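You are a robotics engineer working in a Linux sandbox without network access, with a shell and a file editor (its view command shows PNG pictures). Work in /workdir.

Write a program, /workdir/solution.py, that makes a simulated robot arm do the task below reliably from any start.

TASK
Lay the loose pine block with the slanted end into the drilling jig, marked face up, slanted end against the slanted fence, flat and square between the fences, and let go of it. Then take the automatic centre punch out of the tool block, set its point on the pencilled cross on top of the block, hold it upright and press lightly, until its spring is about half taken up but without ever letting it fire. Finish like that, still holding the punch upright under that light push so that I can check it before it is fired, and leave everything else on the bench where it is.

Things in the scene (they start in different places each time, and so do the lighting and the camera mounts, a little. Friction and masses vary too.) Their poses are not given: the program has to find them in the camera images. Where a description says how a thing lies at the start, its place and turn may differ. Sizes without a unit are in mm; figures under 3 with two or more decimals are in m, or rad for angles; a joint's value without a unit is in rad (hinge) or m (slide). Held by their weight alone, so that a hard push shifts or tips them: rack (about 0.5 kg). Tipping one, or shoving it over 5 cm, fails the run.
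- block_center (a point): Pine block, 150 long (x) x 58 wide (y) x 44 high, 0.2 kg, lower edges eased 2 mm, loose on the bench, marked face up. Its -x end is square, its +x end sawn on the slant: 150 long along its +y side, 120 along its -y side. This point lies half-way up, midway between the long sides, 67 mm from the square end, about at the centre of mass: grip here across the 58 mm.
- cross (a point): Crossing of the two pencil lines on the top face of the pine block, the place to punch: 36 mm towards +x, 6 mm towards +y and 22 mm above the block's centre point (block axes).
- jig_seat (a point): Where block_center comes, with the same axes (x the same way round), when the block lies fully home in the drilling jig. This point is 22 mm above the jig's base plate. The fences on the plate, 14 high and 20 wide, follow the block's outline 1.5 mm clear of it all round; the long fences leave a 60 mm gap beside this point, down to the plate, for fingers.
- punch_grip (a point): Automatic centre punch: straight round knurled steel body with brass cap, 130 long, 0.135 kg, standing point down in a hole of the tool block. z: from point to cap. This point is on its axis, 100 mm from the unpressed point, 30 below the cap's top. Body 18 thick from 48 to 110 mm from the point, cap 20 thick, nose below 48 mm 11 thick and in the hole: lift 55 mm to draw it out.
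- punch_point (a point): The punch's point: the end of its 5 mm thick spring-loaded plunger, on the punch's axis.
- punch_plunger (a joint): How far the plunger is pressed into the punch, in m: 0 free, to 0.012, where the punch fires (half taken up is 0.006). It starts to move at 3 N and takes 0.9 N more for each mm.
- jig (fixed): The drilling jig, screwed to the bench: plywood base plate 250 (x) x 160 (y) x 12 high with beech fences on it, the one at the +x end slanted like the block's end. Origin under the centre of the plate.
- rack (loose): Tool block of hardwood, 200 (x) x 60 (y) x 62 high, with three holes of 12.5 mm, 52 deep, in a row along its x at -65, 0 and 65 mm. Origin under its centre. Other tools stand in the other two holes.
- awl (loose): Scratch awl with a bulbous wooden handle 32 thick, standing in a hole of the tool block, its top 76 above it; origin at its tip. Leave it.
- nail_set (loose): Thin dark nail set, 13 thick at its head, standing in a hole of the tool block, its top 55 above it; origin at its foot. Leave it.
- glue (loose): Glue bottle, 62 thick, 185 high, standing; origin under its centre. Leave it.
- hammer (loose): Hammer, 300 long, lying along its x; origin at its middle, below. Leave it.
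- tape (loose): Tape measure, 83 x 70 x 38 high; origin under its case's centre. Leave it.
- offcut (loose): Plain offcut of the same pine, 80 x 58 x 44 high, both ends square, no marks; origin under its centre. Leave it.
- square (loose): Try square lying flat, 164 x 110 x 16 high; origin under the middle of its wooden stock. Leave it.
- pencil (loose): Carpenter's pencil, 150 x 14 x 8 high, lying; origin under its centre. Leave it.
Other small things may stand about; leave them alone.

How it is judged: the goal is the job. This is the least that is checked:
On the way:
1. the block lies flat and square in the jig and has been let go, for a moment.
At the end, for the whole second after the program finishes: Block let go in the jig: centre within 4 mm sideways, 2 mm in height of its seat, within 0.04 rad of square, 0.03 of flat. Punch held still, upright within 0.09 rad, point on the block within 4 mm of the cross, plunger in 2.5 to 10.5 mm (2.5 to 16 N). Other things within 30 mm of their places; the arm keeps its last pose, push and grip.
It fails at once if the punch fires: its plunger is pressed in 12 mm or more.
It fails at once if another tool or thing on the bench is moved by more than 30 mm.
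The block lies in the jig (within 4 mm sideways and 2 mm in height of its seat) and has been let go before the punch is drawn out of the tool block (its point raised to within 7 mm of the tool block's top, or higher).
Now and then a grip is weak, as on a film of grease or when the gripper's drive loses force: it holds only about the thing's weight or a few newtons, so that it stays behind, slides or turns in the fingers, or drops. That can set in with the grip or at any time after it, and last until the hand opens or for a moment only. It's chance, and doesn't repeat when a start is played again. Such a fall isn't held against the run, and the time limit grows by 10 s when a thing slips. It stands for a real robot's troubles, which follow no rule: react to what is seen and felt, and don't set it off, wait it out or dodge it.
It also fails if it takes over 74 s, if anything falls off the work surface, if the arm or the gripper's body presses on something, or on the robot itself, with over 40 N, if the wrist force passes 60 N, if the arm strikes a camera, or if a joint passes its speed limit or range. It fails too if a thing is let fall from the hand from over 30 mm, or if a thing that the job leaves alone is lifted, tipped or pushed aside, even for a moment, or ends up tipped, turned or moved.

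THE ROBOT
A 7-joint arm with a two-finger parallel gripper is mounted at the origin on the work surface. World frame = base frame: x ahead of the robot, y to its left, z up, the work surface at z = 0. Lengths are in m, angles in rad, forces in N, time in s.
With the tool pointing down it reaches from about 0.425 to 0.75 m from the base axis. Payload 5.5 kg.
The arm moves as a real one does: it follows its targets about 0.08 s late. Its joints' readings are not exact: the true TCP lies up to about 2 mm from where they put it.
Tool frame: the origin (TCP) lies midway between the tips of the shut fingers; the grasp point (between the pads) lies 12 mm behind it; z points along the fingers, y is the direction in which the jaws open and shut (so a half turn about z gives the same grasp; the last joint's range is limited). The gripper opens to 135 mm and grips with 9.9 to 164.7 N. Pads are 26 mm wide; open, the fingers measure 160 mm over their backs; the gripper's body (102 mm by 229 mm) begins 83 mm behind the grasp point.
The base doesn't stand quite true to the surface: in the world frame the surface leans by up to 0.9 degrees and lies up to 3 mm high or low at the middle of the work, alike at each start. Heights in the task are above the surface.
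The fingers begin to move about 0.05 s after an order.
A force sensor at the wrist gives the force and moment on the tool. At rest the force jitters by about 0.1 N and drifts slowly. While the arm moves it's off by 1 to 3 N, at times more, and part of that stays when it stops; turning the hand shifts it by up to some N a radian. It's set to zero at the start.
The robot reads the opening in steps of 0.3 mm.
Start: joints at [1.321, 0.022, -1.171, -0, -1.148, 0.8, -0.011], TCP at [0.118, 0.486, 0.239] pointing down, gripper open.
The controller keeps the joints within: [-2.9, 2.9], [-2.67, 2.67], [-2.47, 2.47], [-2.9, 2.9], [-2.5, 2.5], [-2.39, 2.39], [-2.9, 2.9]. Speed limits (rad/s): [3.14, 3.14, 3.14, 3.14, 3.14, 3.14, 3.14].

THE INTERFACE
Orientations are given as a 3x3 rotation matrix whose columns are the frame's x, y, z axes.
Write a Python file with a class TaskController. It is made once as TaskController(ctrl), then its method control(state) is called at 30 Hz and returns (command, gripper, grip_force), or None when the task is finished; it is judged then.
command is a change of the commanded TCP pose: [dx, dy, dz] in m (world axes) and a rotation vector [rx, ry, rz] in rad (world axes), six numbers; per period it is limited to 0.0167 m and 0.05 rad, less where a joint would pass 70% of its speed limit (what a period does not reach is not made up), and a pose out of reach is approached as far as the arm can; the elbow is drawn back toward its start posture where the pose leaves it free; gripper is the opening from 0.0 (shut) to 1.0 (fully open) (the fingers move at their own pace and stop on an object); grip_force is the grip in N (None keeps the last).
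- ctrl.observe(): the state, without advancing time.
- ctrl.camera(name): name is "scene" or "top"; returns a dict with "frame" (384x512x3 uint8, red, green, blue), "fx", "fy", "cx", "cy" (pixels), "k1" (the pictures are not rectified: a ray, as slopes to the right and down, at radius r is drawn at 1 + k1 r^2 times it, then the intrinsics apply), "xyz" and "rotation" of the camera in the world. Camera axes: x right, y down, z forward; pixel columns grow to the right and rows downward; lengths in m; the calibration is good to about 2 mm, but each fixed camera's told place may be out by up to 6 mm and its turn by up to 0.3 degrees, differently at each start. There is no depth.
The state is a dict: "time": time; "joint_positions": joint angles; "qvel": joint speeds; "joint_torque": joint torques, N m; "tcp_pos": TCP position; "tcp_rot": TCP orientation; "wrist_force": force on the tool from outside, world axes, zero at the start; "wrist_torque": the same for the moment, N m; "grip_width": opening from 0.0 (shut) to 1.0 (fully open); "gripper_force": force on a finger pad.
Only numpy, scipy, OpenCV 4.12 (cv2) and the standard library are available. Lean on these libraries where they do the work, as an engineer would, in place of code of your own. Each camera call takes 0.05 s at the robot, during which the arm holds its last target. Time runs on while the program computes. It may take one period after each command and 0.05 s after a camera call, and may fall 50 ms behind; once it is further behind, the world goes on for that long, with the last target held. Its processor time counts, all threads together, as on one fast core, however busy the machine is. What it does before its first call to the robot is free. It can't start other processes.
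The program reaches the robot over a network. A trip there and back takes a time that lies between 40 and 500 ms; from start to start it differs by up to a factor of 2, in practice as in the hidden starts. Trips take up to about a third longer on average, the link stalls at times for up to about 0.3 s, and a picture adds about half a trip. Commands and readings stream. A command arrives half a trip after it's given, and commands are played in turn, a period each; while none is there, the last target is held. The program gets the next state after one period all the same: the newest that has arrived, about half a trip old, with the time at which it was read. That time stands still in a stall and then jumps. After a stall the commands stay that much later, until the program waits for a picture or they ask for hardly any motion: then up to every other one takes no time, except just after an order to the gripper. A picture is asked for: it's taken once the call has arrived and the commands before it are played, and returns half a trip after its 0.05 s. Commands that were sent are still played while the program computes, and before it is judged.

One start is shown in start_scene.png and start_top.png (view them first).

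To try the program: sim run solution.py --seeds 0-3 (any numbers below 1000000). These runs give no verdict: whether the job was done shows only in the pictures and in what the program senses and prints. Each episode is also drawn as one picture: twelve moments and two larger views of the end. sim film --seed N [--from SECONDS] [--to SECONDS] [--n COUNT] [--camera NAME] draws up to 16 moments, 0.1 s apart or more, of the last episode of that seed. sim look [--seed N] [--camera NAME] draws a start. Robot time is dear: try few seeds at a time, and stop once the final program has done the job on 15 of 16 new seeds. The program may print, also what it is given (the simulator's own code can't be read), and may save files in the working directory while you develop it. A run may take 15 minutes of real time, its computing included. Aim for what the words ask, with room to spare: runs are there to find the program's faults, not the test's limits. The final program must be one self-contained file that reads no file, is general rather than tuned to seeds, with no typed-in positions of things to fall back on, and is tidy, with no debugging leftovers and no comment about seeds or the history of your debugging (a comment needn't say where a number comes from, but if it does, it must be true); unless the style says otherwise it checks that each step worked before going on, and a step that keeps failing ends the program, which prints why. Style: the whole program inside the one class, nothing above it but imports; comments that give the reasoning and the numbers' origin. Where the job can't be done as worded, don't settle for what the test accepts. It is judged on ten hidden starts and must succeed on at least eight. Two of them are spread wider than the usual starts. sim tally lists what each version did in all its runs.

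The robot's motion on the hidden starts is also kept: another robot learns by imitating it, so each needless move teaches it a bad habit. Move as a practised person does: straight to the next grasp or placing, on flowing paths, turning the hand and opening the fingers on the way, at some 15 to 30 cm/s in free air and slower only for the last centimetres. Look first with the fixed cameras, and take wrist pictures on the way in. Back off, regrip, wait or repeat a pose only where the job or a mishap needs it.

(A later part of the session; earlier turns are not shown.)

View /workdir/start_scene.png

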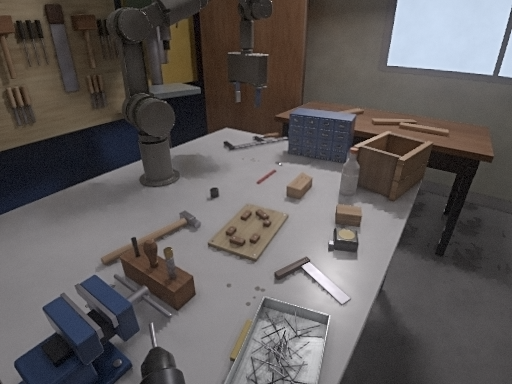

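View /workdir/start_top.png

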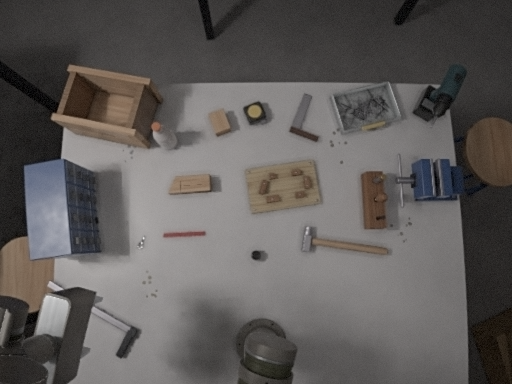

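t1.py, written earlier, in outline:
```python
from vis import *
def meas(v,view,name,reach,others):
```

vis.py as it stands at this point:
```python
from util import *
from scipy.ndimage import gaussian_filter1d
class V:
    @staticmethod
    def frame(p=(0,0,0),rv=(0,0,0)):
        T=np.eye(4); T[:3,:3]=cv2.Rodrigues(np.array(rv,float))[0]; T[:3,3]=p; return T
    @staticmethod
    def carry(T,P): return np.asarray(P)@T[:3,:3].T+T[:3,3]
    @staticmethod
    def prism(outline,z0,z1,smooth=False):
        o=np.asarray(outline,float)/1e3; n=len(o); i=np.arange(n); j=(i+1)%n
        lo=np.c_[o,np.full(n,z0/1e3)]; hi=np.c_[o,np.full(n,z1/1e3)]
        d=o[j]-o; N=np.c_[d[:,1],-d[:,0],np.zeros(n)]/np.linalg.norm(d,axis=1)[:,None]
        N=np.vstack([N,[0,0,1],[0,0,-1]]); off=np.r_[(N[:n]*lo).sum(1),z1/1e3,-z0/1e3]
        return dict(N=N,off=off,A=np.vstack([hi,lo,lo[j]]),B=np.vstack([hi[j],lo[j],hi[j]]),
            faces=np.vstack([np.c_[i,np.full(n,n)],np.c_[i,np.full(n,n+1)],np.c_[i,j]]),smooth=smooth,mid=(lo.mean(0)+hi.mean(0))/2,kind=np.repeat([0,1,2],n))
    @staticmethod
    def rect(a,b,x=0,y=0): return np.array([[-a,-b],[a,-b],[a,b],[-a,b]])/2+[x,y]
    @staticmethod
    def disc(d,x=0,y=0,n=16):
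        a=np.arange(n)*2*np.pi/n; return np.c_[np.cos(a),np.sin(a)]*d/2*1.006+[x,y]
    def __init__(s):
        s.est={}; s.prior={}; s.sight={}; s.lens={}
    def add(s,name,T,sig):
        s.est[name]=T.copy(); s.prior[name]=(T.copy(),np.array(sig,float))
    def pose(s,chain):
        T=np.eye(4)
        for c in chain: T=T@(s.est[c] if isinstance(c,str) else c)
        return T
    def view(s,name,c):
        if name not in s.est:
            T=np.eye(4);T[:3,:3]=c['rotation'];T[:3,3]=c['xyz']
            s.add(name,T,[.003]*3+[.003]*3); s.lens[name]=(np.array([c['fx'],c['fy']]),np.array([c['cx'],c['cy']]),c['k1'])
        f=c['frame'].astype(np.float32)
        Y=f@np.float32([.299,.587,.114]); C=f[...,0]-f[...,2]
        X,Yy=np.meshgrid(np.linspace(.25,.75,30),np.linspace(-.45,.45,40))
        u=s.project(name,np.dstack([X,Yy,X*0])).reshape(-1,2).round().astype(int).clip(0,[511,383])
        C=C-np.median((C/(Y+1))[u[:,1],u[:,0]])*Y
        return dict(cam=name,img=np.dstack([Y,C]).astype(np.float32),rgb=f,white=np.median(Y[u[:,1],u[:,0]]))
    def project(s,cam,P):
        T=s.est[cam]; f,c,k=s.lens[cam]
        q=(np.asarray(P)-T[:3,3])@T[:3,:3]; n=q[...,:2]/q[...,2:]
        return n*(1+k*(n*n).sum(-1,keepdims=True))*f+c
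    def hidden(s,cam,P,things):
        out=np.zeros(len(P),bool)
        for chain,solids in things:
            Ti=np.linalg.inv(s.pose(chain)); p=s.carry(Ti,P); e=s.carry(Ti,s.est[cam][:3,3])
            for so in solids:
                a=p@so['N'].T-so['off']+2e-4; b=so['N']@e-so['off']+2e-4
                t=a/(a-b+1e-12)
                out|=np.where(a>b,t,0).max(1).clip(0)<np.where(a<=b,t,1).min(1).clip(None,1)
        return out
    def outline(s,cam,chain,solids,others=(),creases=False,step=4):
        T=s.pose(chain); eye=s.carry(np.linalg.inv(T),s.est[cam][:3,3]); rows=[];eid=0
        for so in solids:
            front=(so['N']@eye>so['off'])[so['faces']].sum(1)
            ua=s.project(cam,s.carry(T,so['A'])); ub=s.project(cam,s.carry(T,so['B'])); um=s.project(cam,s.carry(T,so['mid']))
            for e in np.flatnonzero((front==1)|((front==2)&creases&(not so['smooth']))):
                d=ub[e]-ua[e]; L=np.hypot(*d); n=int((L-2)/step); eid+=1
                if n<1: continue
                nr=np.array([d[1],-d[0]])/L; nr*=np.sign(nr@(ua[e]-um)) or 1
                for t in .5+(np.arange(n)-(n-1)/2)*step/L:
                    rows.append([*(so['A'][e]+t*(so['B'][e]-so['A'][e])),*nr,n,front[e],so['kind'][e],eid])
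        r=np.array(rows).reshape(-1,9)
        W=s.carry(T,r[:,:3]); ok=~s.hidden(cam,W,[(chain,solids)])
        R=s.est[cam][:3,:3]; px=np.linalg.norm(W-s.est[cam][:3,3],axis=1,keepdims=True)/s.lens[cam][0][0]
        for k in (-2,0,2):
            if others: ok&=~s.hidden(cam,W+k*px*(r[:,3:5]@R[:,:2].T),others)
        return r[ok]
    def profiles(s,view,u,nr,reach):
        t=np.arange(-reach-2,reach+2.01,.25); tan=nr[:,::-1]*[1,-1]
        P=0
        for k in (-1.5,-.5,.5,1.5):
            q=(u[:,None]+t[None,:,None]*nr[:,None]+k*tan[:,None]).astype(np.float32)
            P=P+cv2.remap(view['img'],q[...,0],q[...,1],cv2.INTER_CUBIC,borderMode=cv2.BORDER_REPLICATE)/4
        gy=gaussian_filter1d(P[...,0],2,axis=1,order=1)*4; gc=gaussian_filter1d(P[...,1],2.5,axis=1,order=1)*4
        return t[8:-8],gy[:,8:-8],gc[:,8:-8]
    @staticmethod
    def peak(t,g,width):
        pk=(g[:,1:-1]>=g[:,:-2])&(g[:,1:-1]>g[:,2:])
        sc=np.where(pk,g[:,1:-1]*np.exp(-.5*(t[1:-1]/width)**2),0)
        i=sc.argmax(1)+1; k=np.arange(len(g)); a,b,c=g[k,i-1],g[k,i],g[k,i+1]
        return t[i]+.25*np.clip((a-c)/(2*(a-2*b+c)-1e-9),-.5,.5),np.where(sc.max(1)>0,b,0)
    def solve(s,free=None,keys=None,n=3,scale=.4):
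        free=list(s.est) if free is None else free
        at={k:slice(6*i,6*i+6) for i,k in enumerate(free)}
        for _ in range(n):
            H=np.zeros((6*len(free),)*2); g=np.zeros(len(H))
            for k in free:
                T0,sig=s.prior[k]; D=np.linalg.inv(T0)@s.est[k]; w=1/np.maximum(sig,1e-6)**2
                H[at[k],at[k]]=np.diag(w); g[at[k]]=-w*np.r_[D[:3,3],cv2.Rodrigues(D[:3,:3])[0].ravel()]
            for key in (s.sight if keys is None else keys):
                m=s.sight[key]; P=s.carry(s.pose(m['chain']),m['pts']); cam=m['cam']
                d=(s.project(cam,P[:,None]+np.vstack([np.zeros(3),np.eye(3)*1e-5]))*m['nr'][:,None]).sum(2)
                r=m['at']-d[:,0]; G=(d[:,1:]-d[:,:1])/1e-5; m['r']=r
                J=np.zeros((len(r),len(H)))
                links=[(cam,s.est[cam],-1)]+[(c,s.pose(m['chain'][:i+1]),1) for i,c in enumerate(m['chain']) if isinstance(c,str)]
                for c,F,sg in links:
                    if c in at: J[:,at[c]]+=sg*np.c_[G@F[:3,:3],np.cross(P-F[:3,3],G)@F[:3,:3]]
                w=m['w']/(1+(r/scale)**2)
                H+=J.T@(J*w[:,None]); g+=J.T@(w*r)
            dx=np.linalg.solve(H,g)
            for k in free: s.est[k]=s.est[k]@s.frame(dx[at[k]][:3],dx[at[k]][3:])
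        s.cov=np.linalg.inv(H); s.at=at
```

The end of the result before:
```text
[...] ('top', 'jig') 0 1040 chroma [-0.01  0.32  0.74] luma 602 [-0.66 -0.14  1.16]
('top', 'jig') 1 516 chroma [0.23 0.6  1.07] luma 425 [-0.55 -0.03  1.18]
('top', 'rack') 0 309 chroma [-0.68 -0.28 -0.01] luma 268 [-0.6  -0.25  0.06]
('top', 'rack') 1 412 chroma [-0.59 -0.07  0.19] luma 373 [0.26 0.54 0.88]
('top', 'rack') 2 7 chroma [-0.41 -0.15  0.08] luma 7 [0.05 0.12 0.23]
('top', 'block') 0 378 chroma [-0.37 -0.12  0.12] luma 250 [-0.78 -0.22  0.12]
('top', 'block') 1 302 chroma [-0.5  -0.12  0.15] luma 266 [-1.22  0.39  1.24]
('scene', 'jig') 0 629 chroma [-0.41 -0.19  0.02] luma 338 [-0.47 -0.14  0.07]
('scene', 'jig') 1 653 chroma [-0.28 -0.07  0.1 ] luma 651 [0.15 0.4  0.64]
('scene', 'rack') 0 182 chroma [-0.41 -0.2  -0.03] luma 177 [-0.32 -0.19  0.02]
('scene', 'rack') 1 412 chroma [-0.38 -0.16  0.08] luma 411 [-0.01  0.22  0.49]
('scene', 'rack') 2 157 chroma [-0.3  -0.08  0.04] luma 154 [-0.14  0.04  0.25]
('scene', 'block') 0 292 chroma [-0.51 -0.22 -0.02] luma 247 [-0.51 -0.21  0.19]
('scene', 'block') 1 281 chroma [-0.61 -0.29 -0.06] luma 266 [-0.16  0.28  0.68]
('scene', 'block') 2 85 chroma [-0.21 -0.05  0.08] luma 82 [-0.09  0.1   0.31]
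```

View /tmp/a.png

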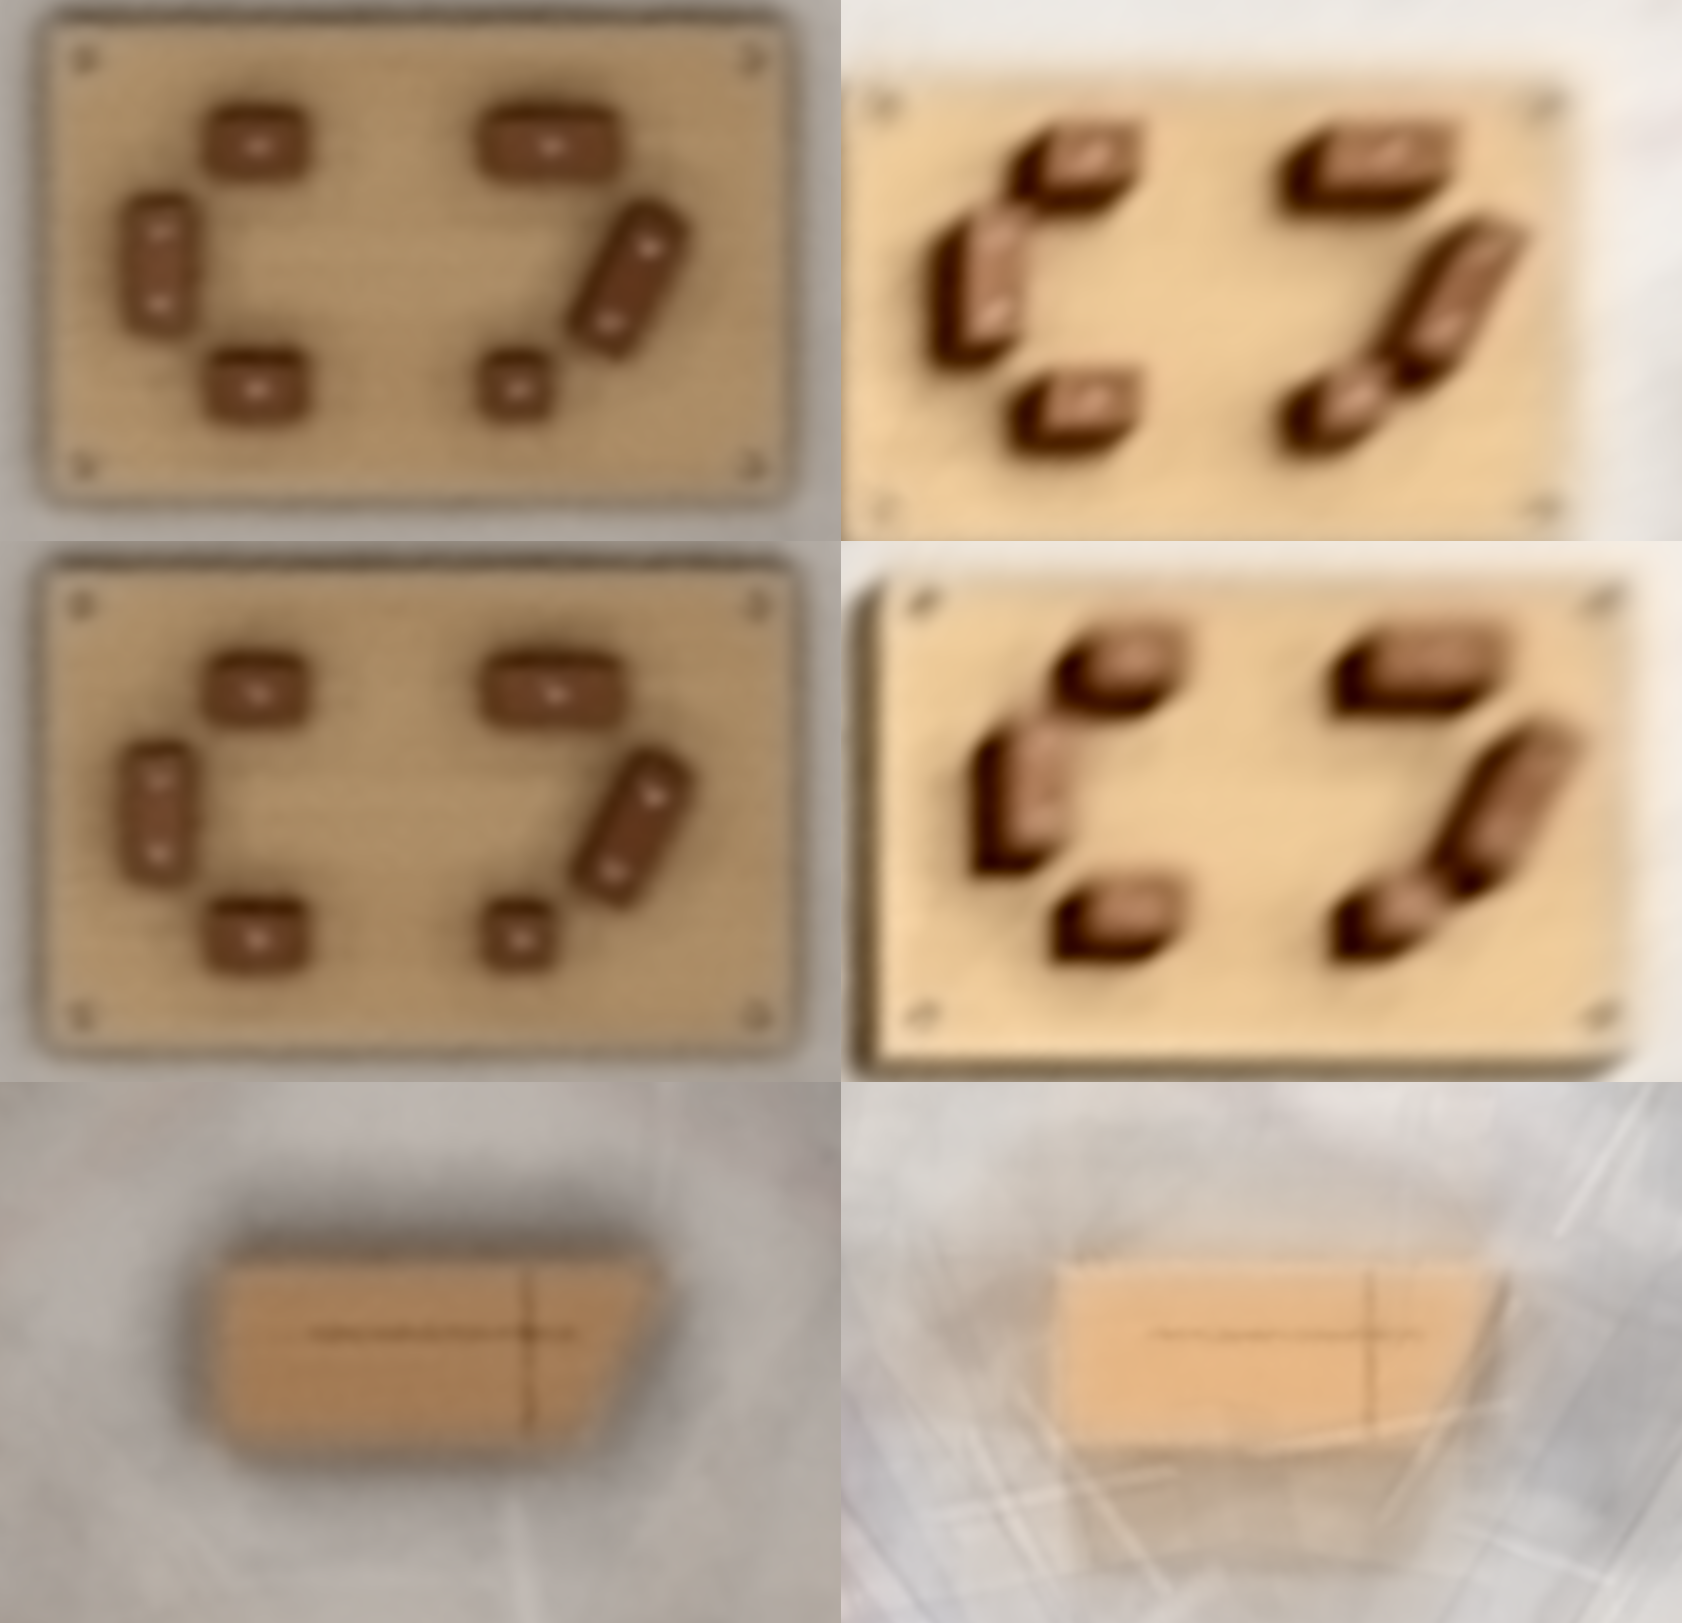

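```bash
cd /workdir; cat > t2.py <<'E'
from t1 import *
acc={}
t=np.arange(-5,5.1,.5)
for sd in range(30):
    v,top,sc=fit(sd)
    for vw in (top,sc):
      for n in ['jig']:
        m=v.sight[vw['cam'],n]; u=v.project(vw['cam'],v.carry(v.pose(m['chain']),m['pts']))
        q=(u[:,None]+t[None,:,None]*m['nr'][:,None]).astype(np.float32)
        P=cv2.remap(vw['img'],q[...,0],q[...,1],cv2.INTER_CUBIC)
        for p,pr,r in zip(m['pts'],P,m['r']):
            side=('+x' if p[0]>.1249 else '-x' if p[0]<-.1249 else '+y' if p[1]>0 else '-y')
            acc.setdefault((vw['cam'],side,round(p[2],3)),[]).append(np.r_[pr.T.ravel(),r])
print(t)
for k in sorted(acc):
    a=np.mean(acc[k],0); print(k,len(acc[k]),round(a[-1],2)); print(a[:21].round().astype(int)); print(a[21:42].round().astype(int))
E
python3 t2.py
```

```text
[-5.  -4.5 -4.  -3.5 -3.  -2.5 -2.  -1.5 -1.  -0.5  0.   0.5  1.   1.5  2.   2.5  3.   3.5  4.   4.5  5. ]
('scene', '+x', np.float64(0.012)) 257 -0.19
[140 143 145 147 148 148 149 149 151 155 159 163 166 167 168 168 167 167 166 166 166]
[38 38 37 36 35 34 31 29 25 22 18 14 10  7  5  3  2  2  1  1  1]
('scene', '+y', np.float64(0.012)) 372 -0.21
[132 135 138 140 142 144 146 147 149 153 157 161 164 165 166 167 167 167 166 166 166]
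[38 38 38 37 36 34 32 29 25 22 18 14 10  7  5  3  2  1  0  0  0]
('scene', '-x', np.float64(0.0)) 277 -0.16
[151 154 156 157 152 140 122 104  93  94 109 127 142 150 154 156 159 161 164 166 168]
[36 35 35 34 32 31 29 26 23 20 16 12  9  6  4  3  2  1  1  1  0]
('scene', '-y', np.float64(0.0)) 376 -0.04
[152 153 154 156 156 152 141 126 110 105 113 128 142 151 155 157 160 162 164 166 168]
[37 37 36 36 34 32 30 28 25 21 17 14 10  7  5  4  2  2  1  1  1]
('top', '+x', np.float64(0.0)) 19 0.46
[117 116 116 116 116 116 117 117 116 115 112 110 111 114 120 124 127 129 129 130 132]
[30 30 29 29 28 27 26 24 22 20 17 14 11  9  7  4  3  2  2  1  1]
('top', '+x', np.float64(0.012)) 278 0.38
[121 121 120 120 120 121 121 122 120 116 113 114 117 122 127 130 132 133 134 136 137]
[28 28 27 27 26 25 24 22 20 17 15 12  9  7  5  4  2  2  1  1  1]
('top', '+y', np.float64(0.0)) 448 0.63
[117 118 118 119 120 121 121 121 118 110 100  97 102 110 116 121 125 128 130 132 134]
[28 28 27 27 26 25 24 22 20 18 15 13 10  7  5  4  2  2  1  1  0]
('top', '+y', np.float64(0.012)) 33 0.47
[122 123 125 126 127 129 130 129 126 120 114 112 116 122 129 133 136 138 140 141 142]
[31 31 30 30 29 28 26 24 22 19 17 14 11  8  6  4  3  2  1  1  1]
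('top', '-x', np.float64(0.0)) 49 0.57
[121 121 121 122 123 125 126 126 124 121 116 112 112 117 122 125 128 130 131 132 134]
[27 27 27 27 26 25 24 22 20 18 16 13 11  8  6  4  3  2  1  1  1]
('top', '-x', np.float64(0.012)) 249 0.59
[118 118 118 119 119 121 122 122 121 118 113 111 112 116 121 126 129 131 133 135 137]
[27 27 27 26 26 25 23 22 20 18 15 13 10  8  6  4  3  2  1  1  1]
('top', '-y', np.float64(0.012)) 480 0.22
[121 121 120 120 120 121 122 122 121 118 115 116 120 126 130 132 133 133 134 136 138]
[28 28 28 27 26 25 24 22 19 17 14 11  9  6  4  3  2  1  1  1  0]
```

```bash
cd /workdir; sed -i 's/t=np.arange(-reach-2,reach+2.01,.25)/t=np.arange(-reach-4,reach+4.01,.25)/; s/gaussian_filter1d(P\[...,1\],2.5,axis=1,order=1)/gaussian_filter1d(P[...,1],6,axis=1,order=1,mode="nearest")/; s/t\[8:-8\],gy\[:,8:-8\],gc\[:,8:-8\]/t[16:-16],gy[:,16:-16],gc[:,16:-16]/' vis.py; sed -i 's/ok=a>2.5/ok=a>1.8/' t1.py; OMP_NUM_THREADS=1 python3 t1.py
```

```text
0 0.05 [-1.2  2.8 -5.7 -4.  -1.3  1.7] [ 2.6  1.7 -3.1 -3.1 -1.   2.5] [-0.6  0.4 -0.1] [(52, 0.26), (25, 0.17), (23, 0.3), (50, 0.2), (31, 0.11), (12, 0.14)]
1 0.05 [ 0.  -0.2 -4.5  0.3  0.4  1.5] [ 0.5 -4.  -2.3  0.9 -0.5 -1.5] [-1.   0.2  0.8] [(50, 0.14), (23, 0.53), (24, 0.23), (45, 0.12), (35, 0.19), (15, 0.23)]
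2 0.05 [-1.6  3.6 -2.1 -4.6 -2.2  1.3] [ 2.6 -0.1 -4.8 -0.5 -1.5  4.2] [-0.4  0.3 -0.3] [(52, 0.24), (24, 0.19), (23, 0.28), (49, 0.2), (25, 0.24), (14, 0.22)]
3 0.04 [-3.6  2.3 -1.9 -2.1 -4.  -0. ] [ 0.  -2.2 -6.9  1.5  0.1 -0.1] [-0.8  0.1  0.5] [(52, 0.27), (25, 0.15), (23, 0.14), (45, 0.18), (36, 0.36), (16, 0.19)]
4 0.04 [-1.   1.8 -2.2 -1.6 -3.2  0.5] [ 1.2 -1.6 -3.6 -3.7 -0.7  3.3] [-0.6  0.5  0.3] [(52, 0.34), (26, 0.45), (22, 0.2), (34, 0.13), (31, 0.08), (14, 0.15)]
5 0.04 [-1.   1.  -4.8 -0.5 -1.4 -1.1] [ 0.9 -2.6 -3.9 -2.   1.8  0.5] [-1.   0.4  0.9] [(52, 0.2), (25, 0.38), (22, 0.17), (43, 0.18), (16, 0.19), (34, 0.33)]
6 0.05 [-2.1  0.9 -2.3 -1.4 -2.  -0.2] [-0.2  0.6 -2.9  1.  -0.3  0.6] [-0.3 -0.1 -0. ] [(52, 0.3), (25, 0.22), (23, 0.15), (45, 0.14), (22, 0.24), (33, 0.15)]
7 0.05 [-3.7  1.1 -1.4 -1.9 -4.3  2.1] [-0.8  1.  -4.5  1.4 -1.4 -3.1] [-0.3 -0.4  0.2] [(52, 0.22), (27, 0.44), (22, 0.34), (41, 0.11), (32, 0.08), (11, 0.2)]
8 0.04 [-3.   1.5 -0.8 -1.2 -1.4 -0.1] [-0.6 -2.4 -5.5  5.1 -2.2  2.7] [-0.6  0.2 -0.1] [(53, 0.37), (26, 0.34), (23, 0.48), (39, 0.17), (21, 0.25), (28, 0.08)]
9 0.05 [-0.8  3.1 -4.1 -3.7 -2.1 -0.7] [ 2.9  0.8 -3.2 -2.3  2.6  1.9] [-0.5  0.1  0.2] [(52, 0.2), (26, 0.35), (23, 0.12), (44, 0.15), (14, 0.12), (25, 0.34)]
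10 0.05 [-3.9  0.3 -3.1 -1.3 -5.4 -1.5] [-1.7 -0.9 -5.7 -1.1  0.2 -0.3] [-0.7  0.   0.5] [(52, 0.17), (24, 0.65), (23, 0.25), (44, 0.24), (25, 0.15), (13, 0.31)]
11 0.05 [-1.3  1.5 -4.6 -2.  -0.1  1.1] [ 1.3 -1.8 -4.   1.1 -1.7  2.6] [-0.9  0.4  0.1] [(52, 0.25), (25, 0.15), (23, 0.11), (41, 0.28), (19, 0.24), (24, 0.2)]
12 0.05 [-0.7  0.2 -1.1 -1.   0.1 -0.3] [-0.1 -3.4 -2.9  2.9  0.6 -0.8] [-0.6  0.1  0.3] [(52, 0.13), (23, 0.15), (22, 0.05), (36, 0.26), (26, 0.07), (16, 0.31)]
13 0.05 [-2.5  3.5 -2.2 -3.4 -2.4  0.6] [ 1.7 -0.3 -5.7  2.3  1.7 -1.3] [-0.5 -0.2  0.3] [(50, 0.17), (26, 0.15), (22, 0.22), (41, 0.25), (23, 0.21), (18, 0.27)]
14 0.05 [-1.7  2.3 -4.  -2.3 -1.3 -1.4] [ 1.4 -1.7 -4.7 -1.5  0.9  3.3] [-0.8  0.6  0.4] [(52, 0.36), (20, 0.41), (22, 0.32), (36, 0.25), (14, 0.14), (31, 0.34)]
15 0.05 [-1.2  1.3 -5.4 -1.7 -1.2  1.6] [ 1.2 -3.  -4.2 -0.9 -0.4 -0.7] [-1.1  0.4  0.8] [(52, 0.16), (24, 0.14), (22, 0.37), (41, 0.23), (19, 0.34), (35, 0.18)]
16 0.05 [-3.3  1.7 -2.4 -2.  -4.6  2.4] [-0.5 -4.  -7.2  0.3 -5.5  4.9] [-1.   0.6  0.1] [(52, 0.11), (23, 0.22), (22, 0.11), (40, 0.2), (39, 0.19), (18, 0.18)]
17 0.05 [-1.6  0.3 -4.6  0.3 -0.1 -2.4] [-0.3 -2.6 -3.5  2.4  0.5  3.1] [-1.   0.4  0.4] [(52, 0.14), (27, 0.49), (23, 0.46), (48, 0.15), (20, 0.19), (27, 0.65)]
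18 0.05 [-2.5  0.9 -5.5 -1.  -3.1 -2.1] [-0.2 -4.8 -6.5  0.8  0.2  3.7] [-1.4  0.5  0.7] [(52, 0.12), (22, 0.4), (22, 0.15), (44, 0.17), (20, 0.11), (35, 0.34)]
19 0.05 [-0.8  2.3 -5.8 -4.9  0.3  1.6] [ 2.6 -0.6 -3.4 -1.   0.4  0.2] [-0.8  0.3  0.2] [(52, 0.16), (26, 0.12), (23, 0.13), (39, 0.23), (19, 0.49), (28, 0.76)]
20 0.06 [-2.5  1.7 -2.8 -2.7 -2.8  2.6] [ 0.4 -1.1 -4.9  2.  -2.8  0.2] [-0.7 -0.   0. ] [(52, 0.31), (28, 0.08), (22, 0.18), (37, 0.17), (19, 0.29), (34, 0.38)]
21 0.05 [-0.8  2.6 -3.  -3.5 -1.2 -0.8] [ 2.4  1.3 -2.4  0.4  3.3 -0. ] [-0.3 -0.2  0. ] [(52, 0.43), (21, 0.19), (23, 0.4), (43, 0.17), (20, 0.13), (27, 0.27)]
22 0.04 [-3.4  2.1 -2.5 -2.  -3.1 -1.5] [-0.2 -0.7 -5.9 -0.1  1.   0.8] [-0.6  0.2  0.4] [(52, 0.26), (26, 0.84), (22, 0.31), (44, 0.26), (14, 0.18), (31, 0.35)]
23 0.05 [-3.7  1.3  1.5 -1.4 -5.3 -2.7] [-1.3 -2.  -5.9 -0.2  1.4  0.9] [-0.3  0.1  0.4] [(52, 0.16), (23, 0.81), (23, 0.1), (48, 0.12), (31, 0.15), (18, 0.18)]
24 0.04 [-1.1  0.8 -4.9 -1.9  0.   1.2] [ 0.8 -3.7 -4.1  3.8 -1.   0.3] [-1.1  0.1  0.4] [(52, 0.17), (22, 0.09), (24, 0.31), (38, 0.21), (37, 0.17), (12, 0.31)]
25 0.04 [-1.1  0.3 -8.1  0.7 -1.1  2.4] [ 0.5 -3.6 -4.   0.8 -0.3 -3.6] [-1.5  0.   1.3] [(52, 0.15), (24, 0.59), (23, 0.2), (55, 0.22), (24, 0.2), (17, 0.55)]
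26 0.04 [-2.6  0.2 -4.2  0.4 -3.7 -3.2] [-1.2 -3.1 -5.2  0.6 -0.7  6. ] [-1.   0.5  0.3] [(52, 0.16), (24, 0.17), (22, 0.24), (40, 0.14), (16, 0.26), (27, 0.13)]
27 0.04 [-4.4  3.2 -0.7 -3.6 -6.5  1.3] [ 0.1 -2.  -8.2  3.3 -2.1  1.7] [-0.7 -0.1  0. ] [(52, 0.13), (25, 0.48), (23, 0.08), (42, 0.13), (30, 0.19), (17, 0.11)]
28 0.04 [-1.8  0.8 -2.3 -1.5 -1.7  3.7] [-0.1 -0.8 -3.   2.  -2.9 -2.8] [-0.5 -0.2  0.2] [(50, 0.2), (23, 0.12), (23, 0.17), (41, 0.15), (41, 0.12), (14, 0.07)]
29 0.04 [-0.7  0.5 -4.4 -1.2 -1.   3.6] [ 0.5 -2.3 -2.9  3.2 -3.8  0.4] [-0.9 -0.   0.1] [(54, 0.23), (25, 0.21), (23, 0.54), (41, 0.17), (22, 0.1), (12, 0.36)]
('top', 'jig') 0 1057 chroma [-0.04  0.15  0.4 ] luma 616 [-0.54 -0.2   1.19]
('top', 'jig') 1 500 chroma [0.09 0.27 0.55] luma 414 [-0.61 -0.3   1.04]
('top', 'rack') 0 304 chroma [-1.22 -0.42 -0.08] luma 259 [-1.2  -0.45  0.05]
('top', 'rack') 1 422 chroma [-0.64 -0.14  0.06] luma 352 [0.43 0.83 1.62]
('top', 'rack') 2 7 chroma [-0.21  0.01  0.05] luma 7 [0.04 0.28 0.64]
('top', 'block') 0 378 chroma [-0.42 -0.2  -0.01] luma 251 [-0.72 -0.31  0.1 ]
('top', 'block') 1 302 chroma [-0.67 -0.23 -0.  ] luma 264 [-1.16  0.47  1.21]
('scene', 'jig') 0 625 chroma [-0.42 -0.21 -0.07] luma 335 [-0.53 -0.15  0.07]
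('scene', 'jig') 1 649 chroma [-0.26 -0.05  0.15] luma 648 [0.18 0.56 0.79]
('scene', 'rack') 0 166 chroma [-0.52 -0.25 -0.03] luma 164 [-0.44 -0.25  0.03]
('scene', 'rack') 1 422 chroma [-0.39 -0.16  0.01] luma 412 [0.11 0.35 0.64]
('scene', 'rack') 2 153 chroma [-0.36 -0.07  0.07] luma 152 [-0.13  0.11  0.34]
('scene', 'block') 0 292 chroma [-0.51 -0.19 -0.03] luma 247 [-0.59 -0.21  0.21]
('scene', 'block') 1 279 chroma [-0.63 -0.36 -0.09] luma 263 [-0.16  0.35  0.77]
('scene', 'block') 2 85 chroma [-0.23 -0.04  0.04] luma 81 [-0.08  0.18  0.44]
```

```bash
cd /workdir; cat >> vis.py <<'E'
def show(v,view,keys,half=45,z=8,ch=None):
    ms=[v.sight[k] for k in keys]
    U=[v.project(view['cam'],v.carry(v.pose(m['chain']),m['pts'])) for m in ms]
    c=((np.vstack(U).min(0)+np.vstack(U).max(0))/2).round().astype(int)
    src=view['rgb'][...,::-1]*(190/view['white']) if ch is None else np.dstack([view['img'][...,1]*4+40]*3)
    im=cv2.copyMakeBorder(np.clip(src,0,255).astype(np.uint8),half,half,half,half,0)[c[1]:c[1]+2*half,c[0]:c[0]+2*half]
    im=cv2.resize(im,None,fx=z,fy=z,interpolation=cv2.INTER_CUBIC)
    for m,u in zip(ms,U):
        r=m['at']-(u*m['nr']).sum(1)
        for p,n,d in zip(u,m['nr'],r):
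            a=(p-c+half+.5)*z; t=n[::-1]*[1,-1]*z; b=a+n*d*z
            cv2.line(im,tuple((a-t).astype(int)),tuple((a+t).astype(int)),(0,255,0),1); cv2.circle(im,tuple(b.astype(int)),2,(0,0,255),-1)
    return im
E
python3 -c "
from t1 import *
a=[];b=[]
for sd,c,n in((22,0,'rack'),(23,0,'rack'),(17,1,'block'),(19,1,'block')):
    v,*vw=fit(sd); w=vw[c]; a.append(show(v,w,[(w['cam'],n)],40,6));b.append(show(v,w,[(w['cam'],n)],40,6,1))
cv2.imwrite('/tmp/a.png',np.vstack([np.hstack(a),np.hstack(b)]))"
```

View /tmp/a.png

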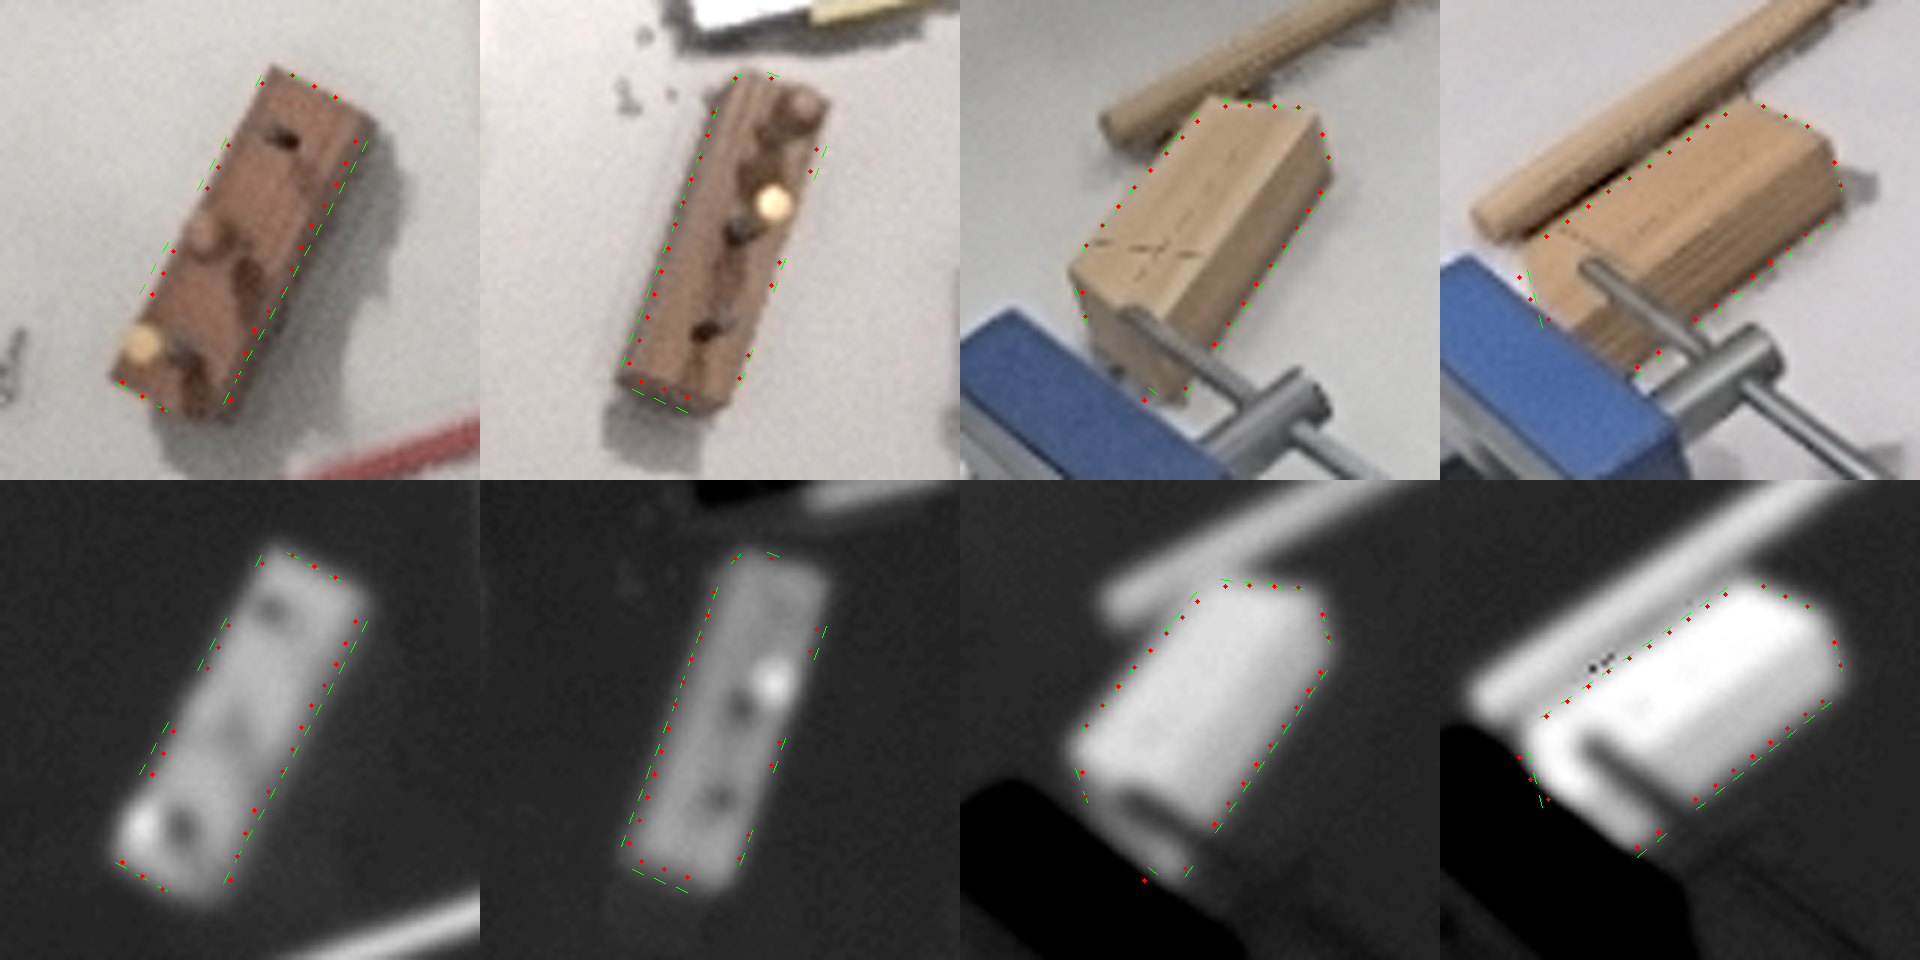

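```bash
cd /workdir; cat > t3.py <<'E'
from t1 import *
log,pics=pickle.load(open('data/p3.pkl','rb'))
v,top,sc=fit(3)
def tcp(st):
    T=np.eye(4);T[:3,:3]=st['tcp_rot'];T[:3,3]=st['tcp_pos'];return T
# look at the hand on planes through its faces
rows=[]
for i,ax,val in((14,0,-.037),(11,0,-.037),(6,0,.037),(13,1,None),(12,1,None),(8,0,.037)):
    d=pics[i];T=tcp(d['st']); w=v.view('scene',d['scene'])
    eye=v.carry(np.linalg.inv(T),v.est['scene'][:3,3]); print(i,eye,d['st']['grip_width']*135)
    A,Z=np.meshgrid(np.arange(-.15,.15,.0005),np.arange(-.28,.02,.0005))
    P=np.dstack([A*0+np.sign(eye[0])*.037,A,Z]) if ax==0 else np.dstack([A,A*0+np.sign(eye[1])*.1145,Z])
    u=v.project('scene',v.carry(T,P)).astype(np.float32)
    im=np.clip(cv2.remap(w['rgb'],u[...,0],u[...,1],cv2.INTER_CUBIC)[...,::-1]*1.4,0,255).astype(np.uint8)
    for k in range(-140,150,20): cv2.line(im,(300+2*k,0),(300+2*k,8 if k else 30),(0,255,0)); cv2.line(im,(0,280+2*k),(8,280+2*k),(0,255,0))
    rows.append(im)
cv2.imwrite('/tmp/a.png',np.vstack([np.hstack(rows[:3]),np.hstack(rows[3:])]))
E
python3 t3.py
```

View /tmp/a.png

```text
14 [-0.5507  0.0039 -0.3933] 135.0559337081977
11 [-0.5693 -0.0077 -0.373 ] 58.149082568807344
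6 [ 0.5173 -0.3444 -0.5151] 0.31262947617638354
13 [-0.0234 -0.5492 -0.3934] 135.0559337081977
12 [-0.0115 -0.5687 -0.3724] 58.149082568807344
8 [ 0.708  -0.3581 -0.5355] 58.149082568807344
```

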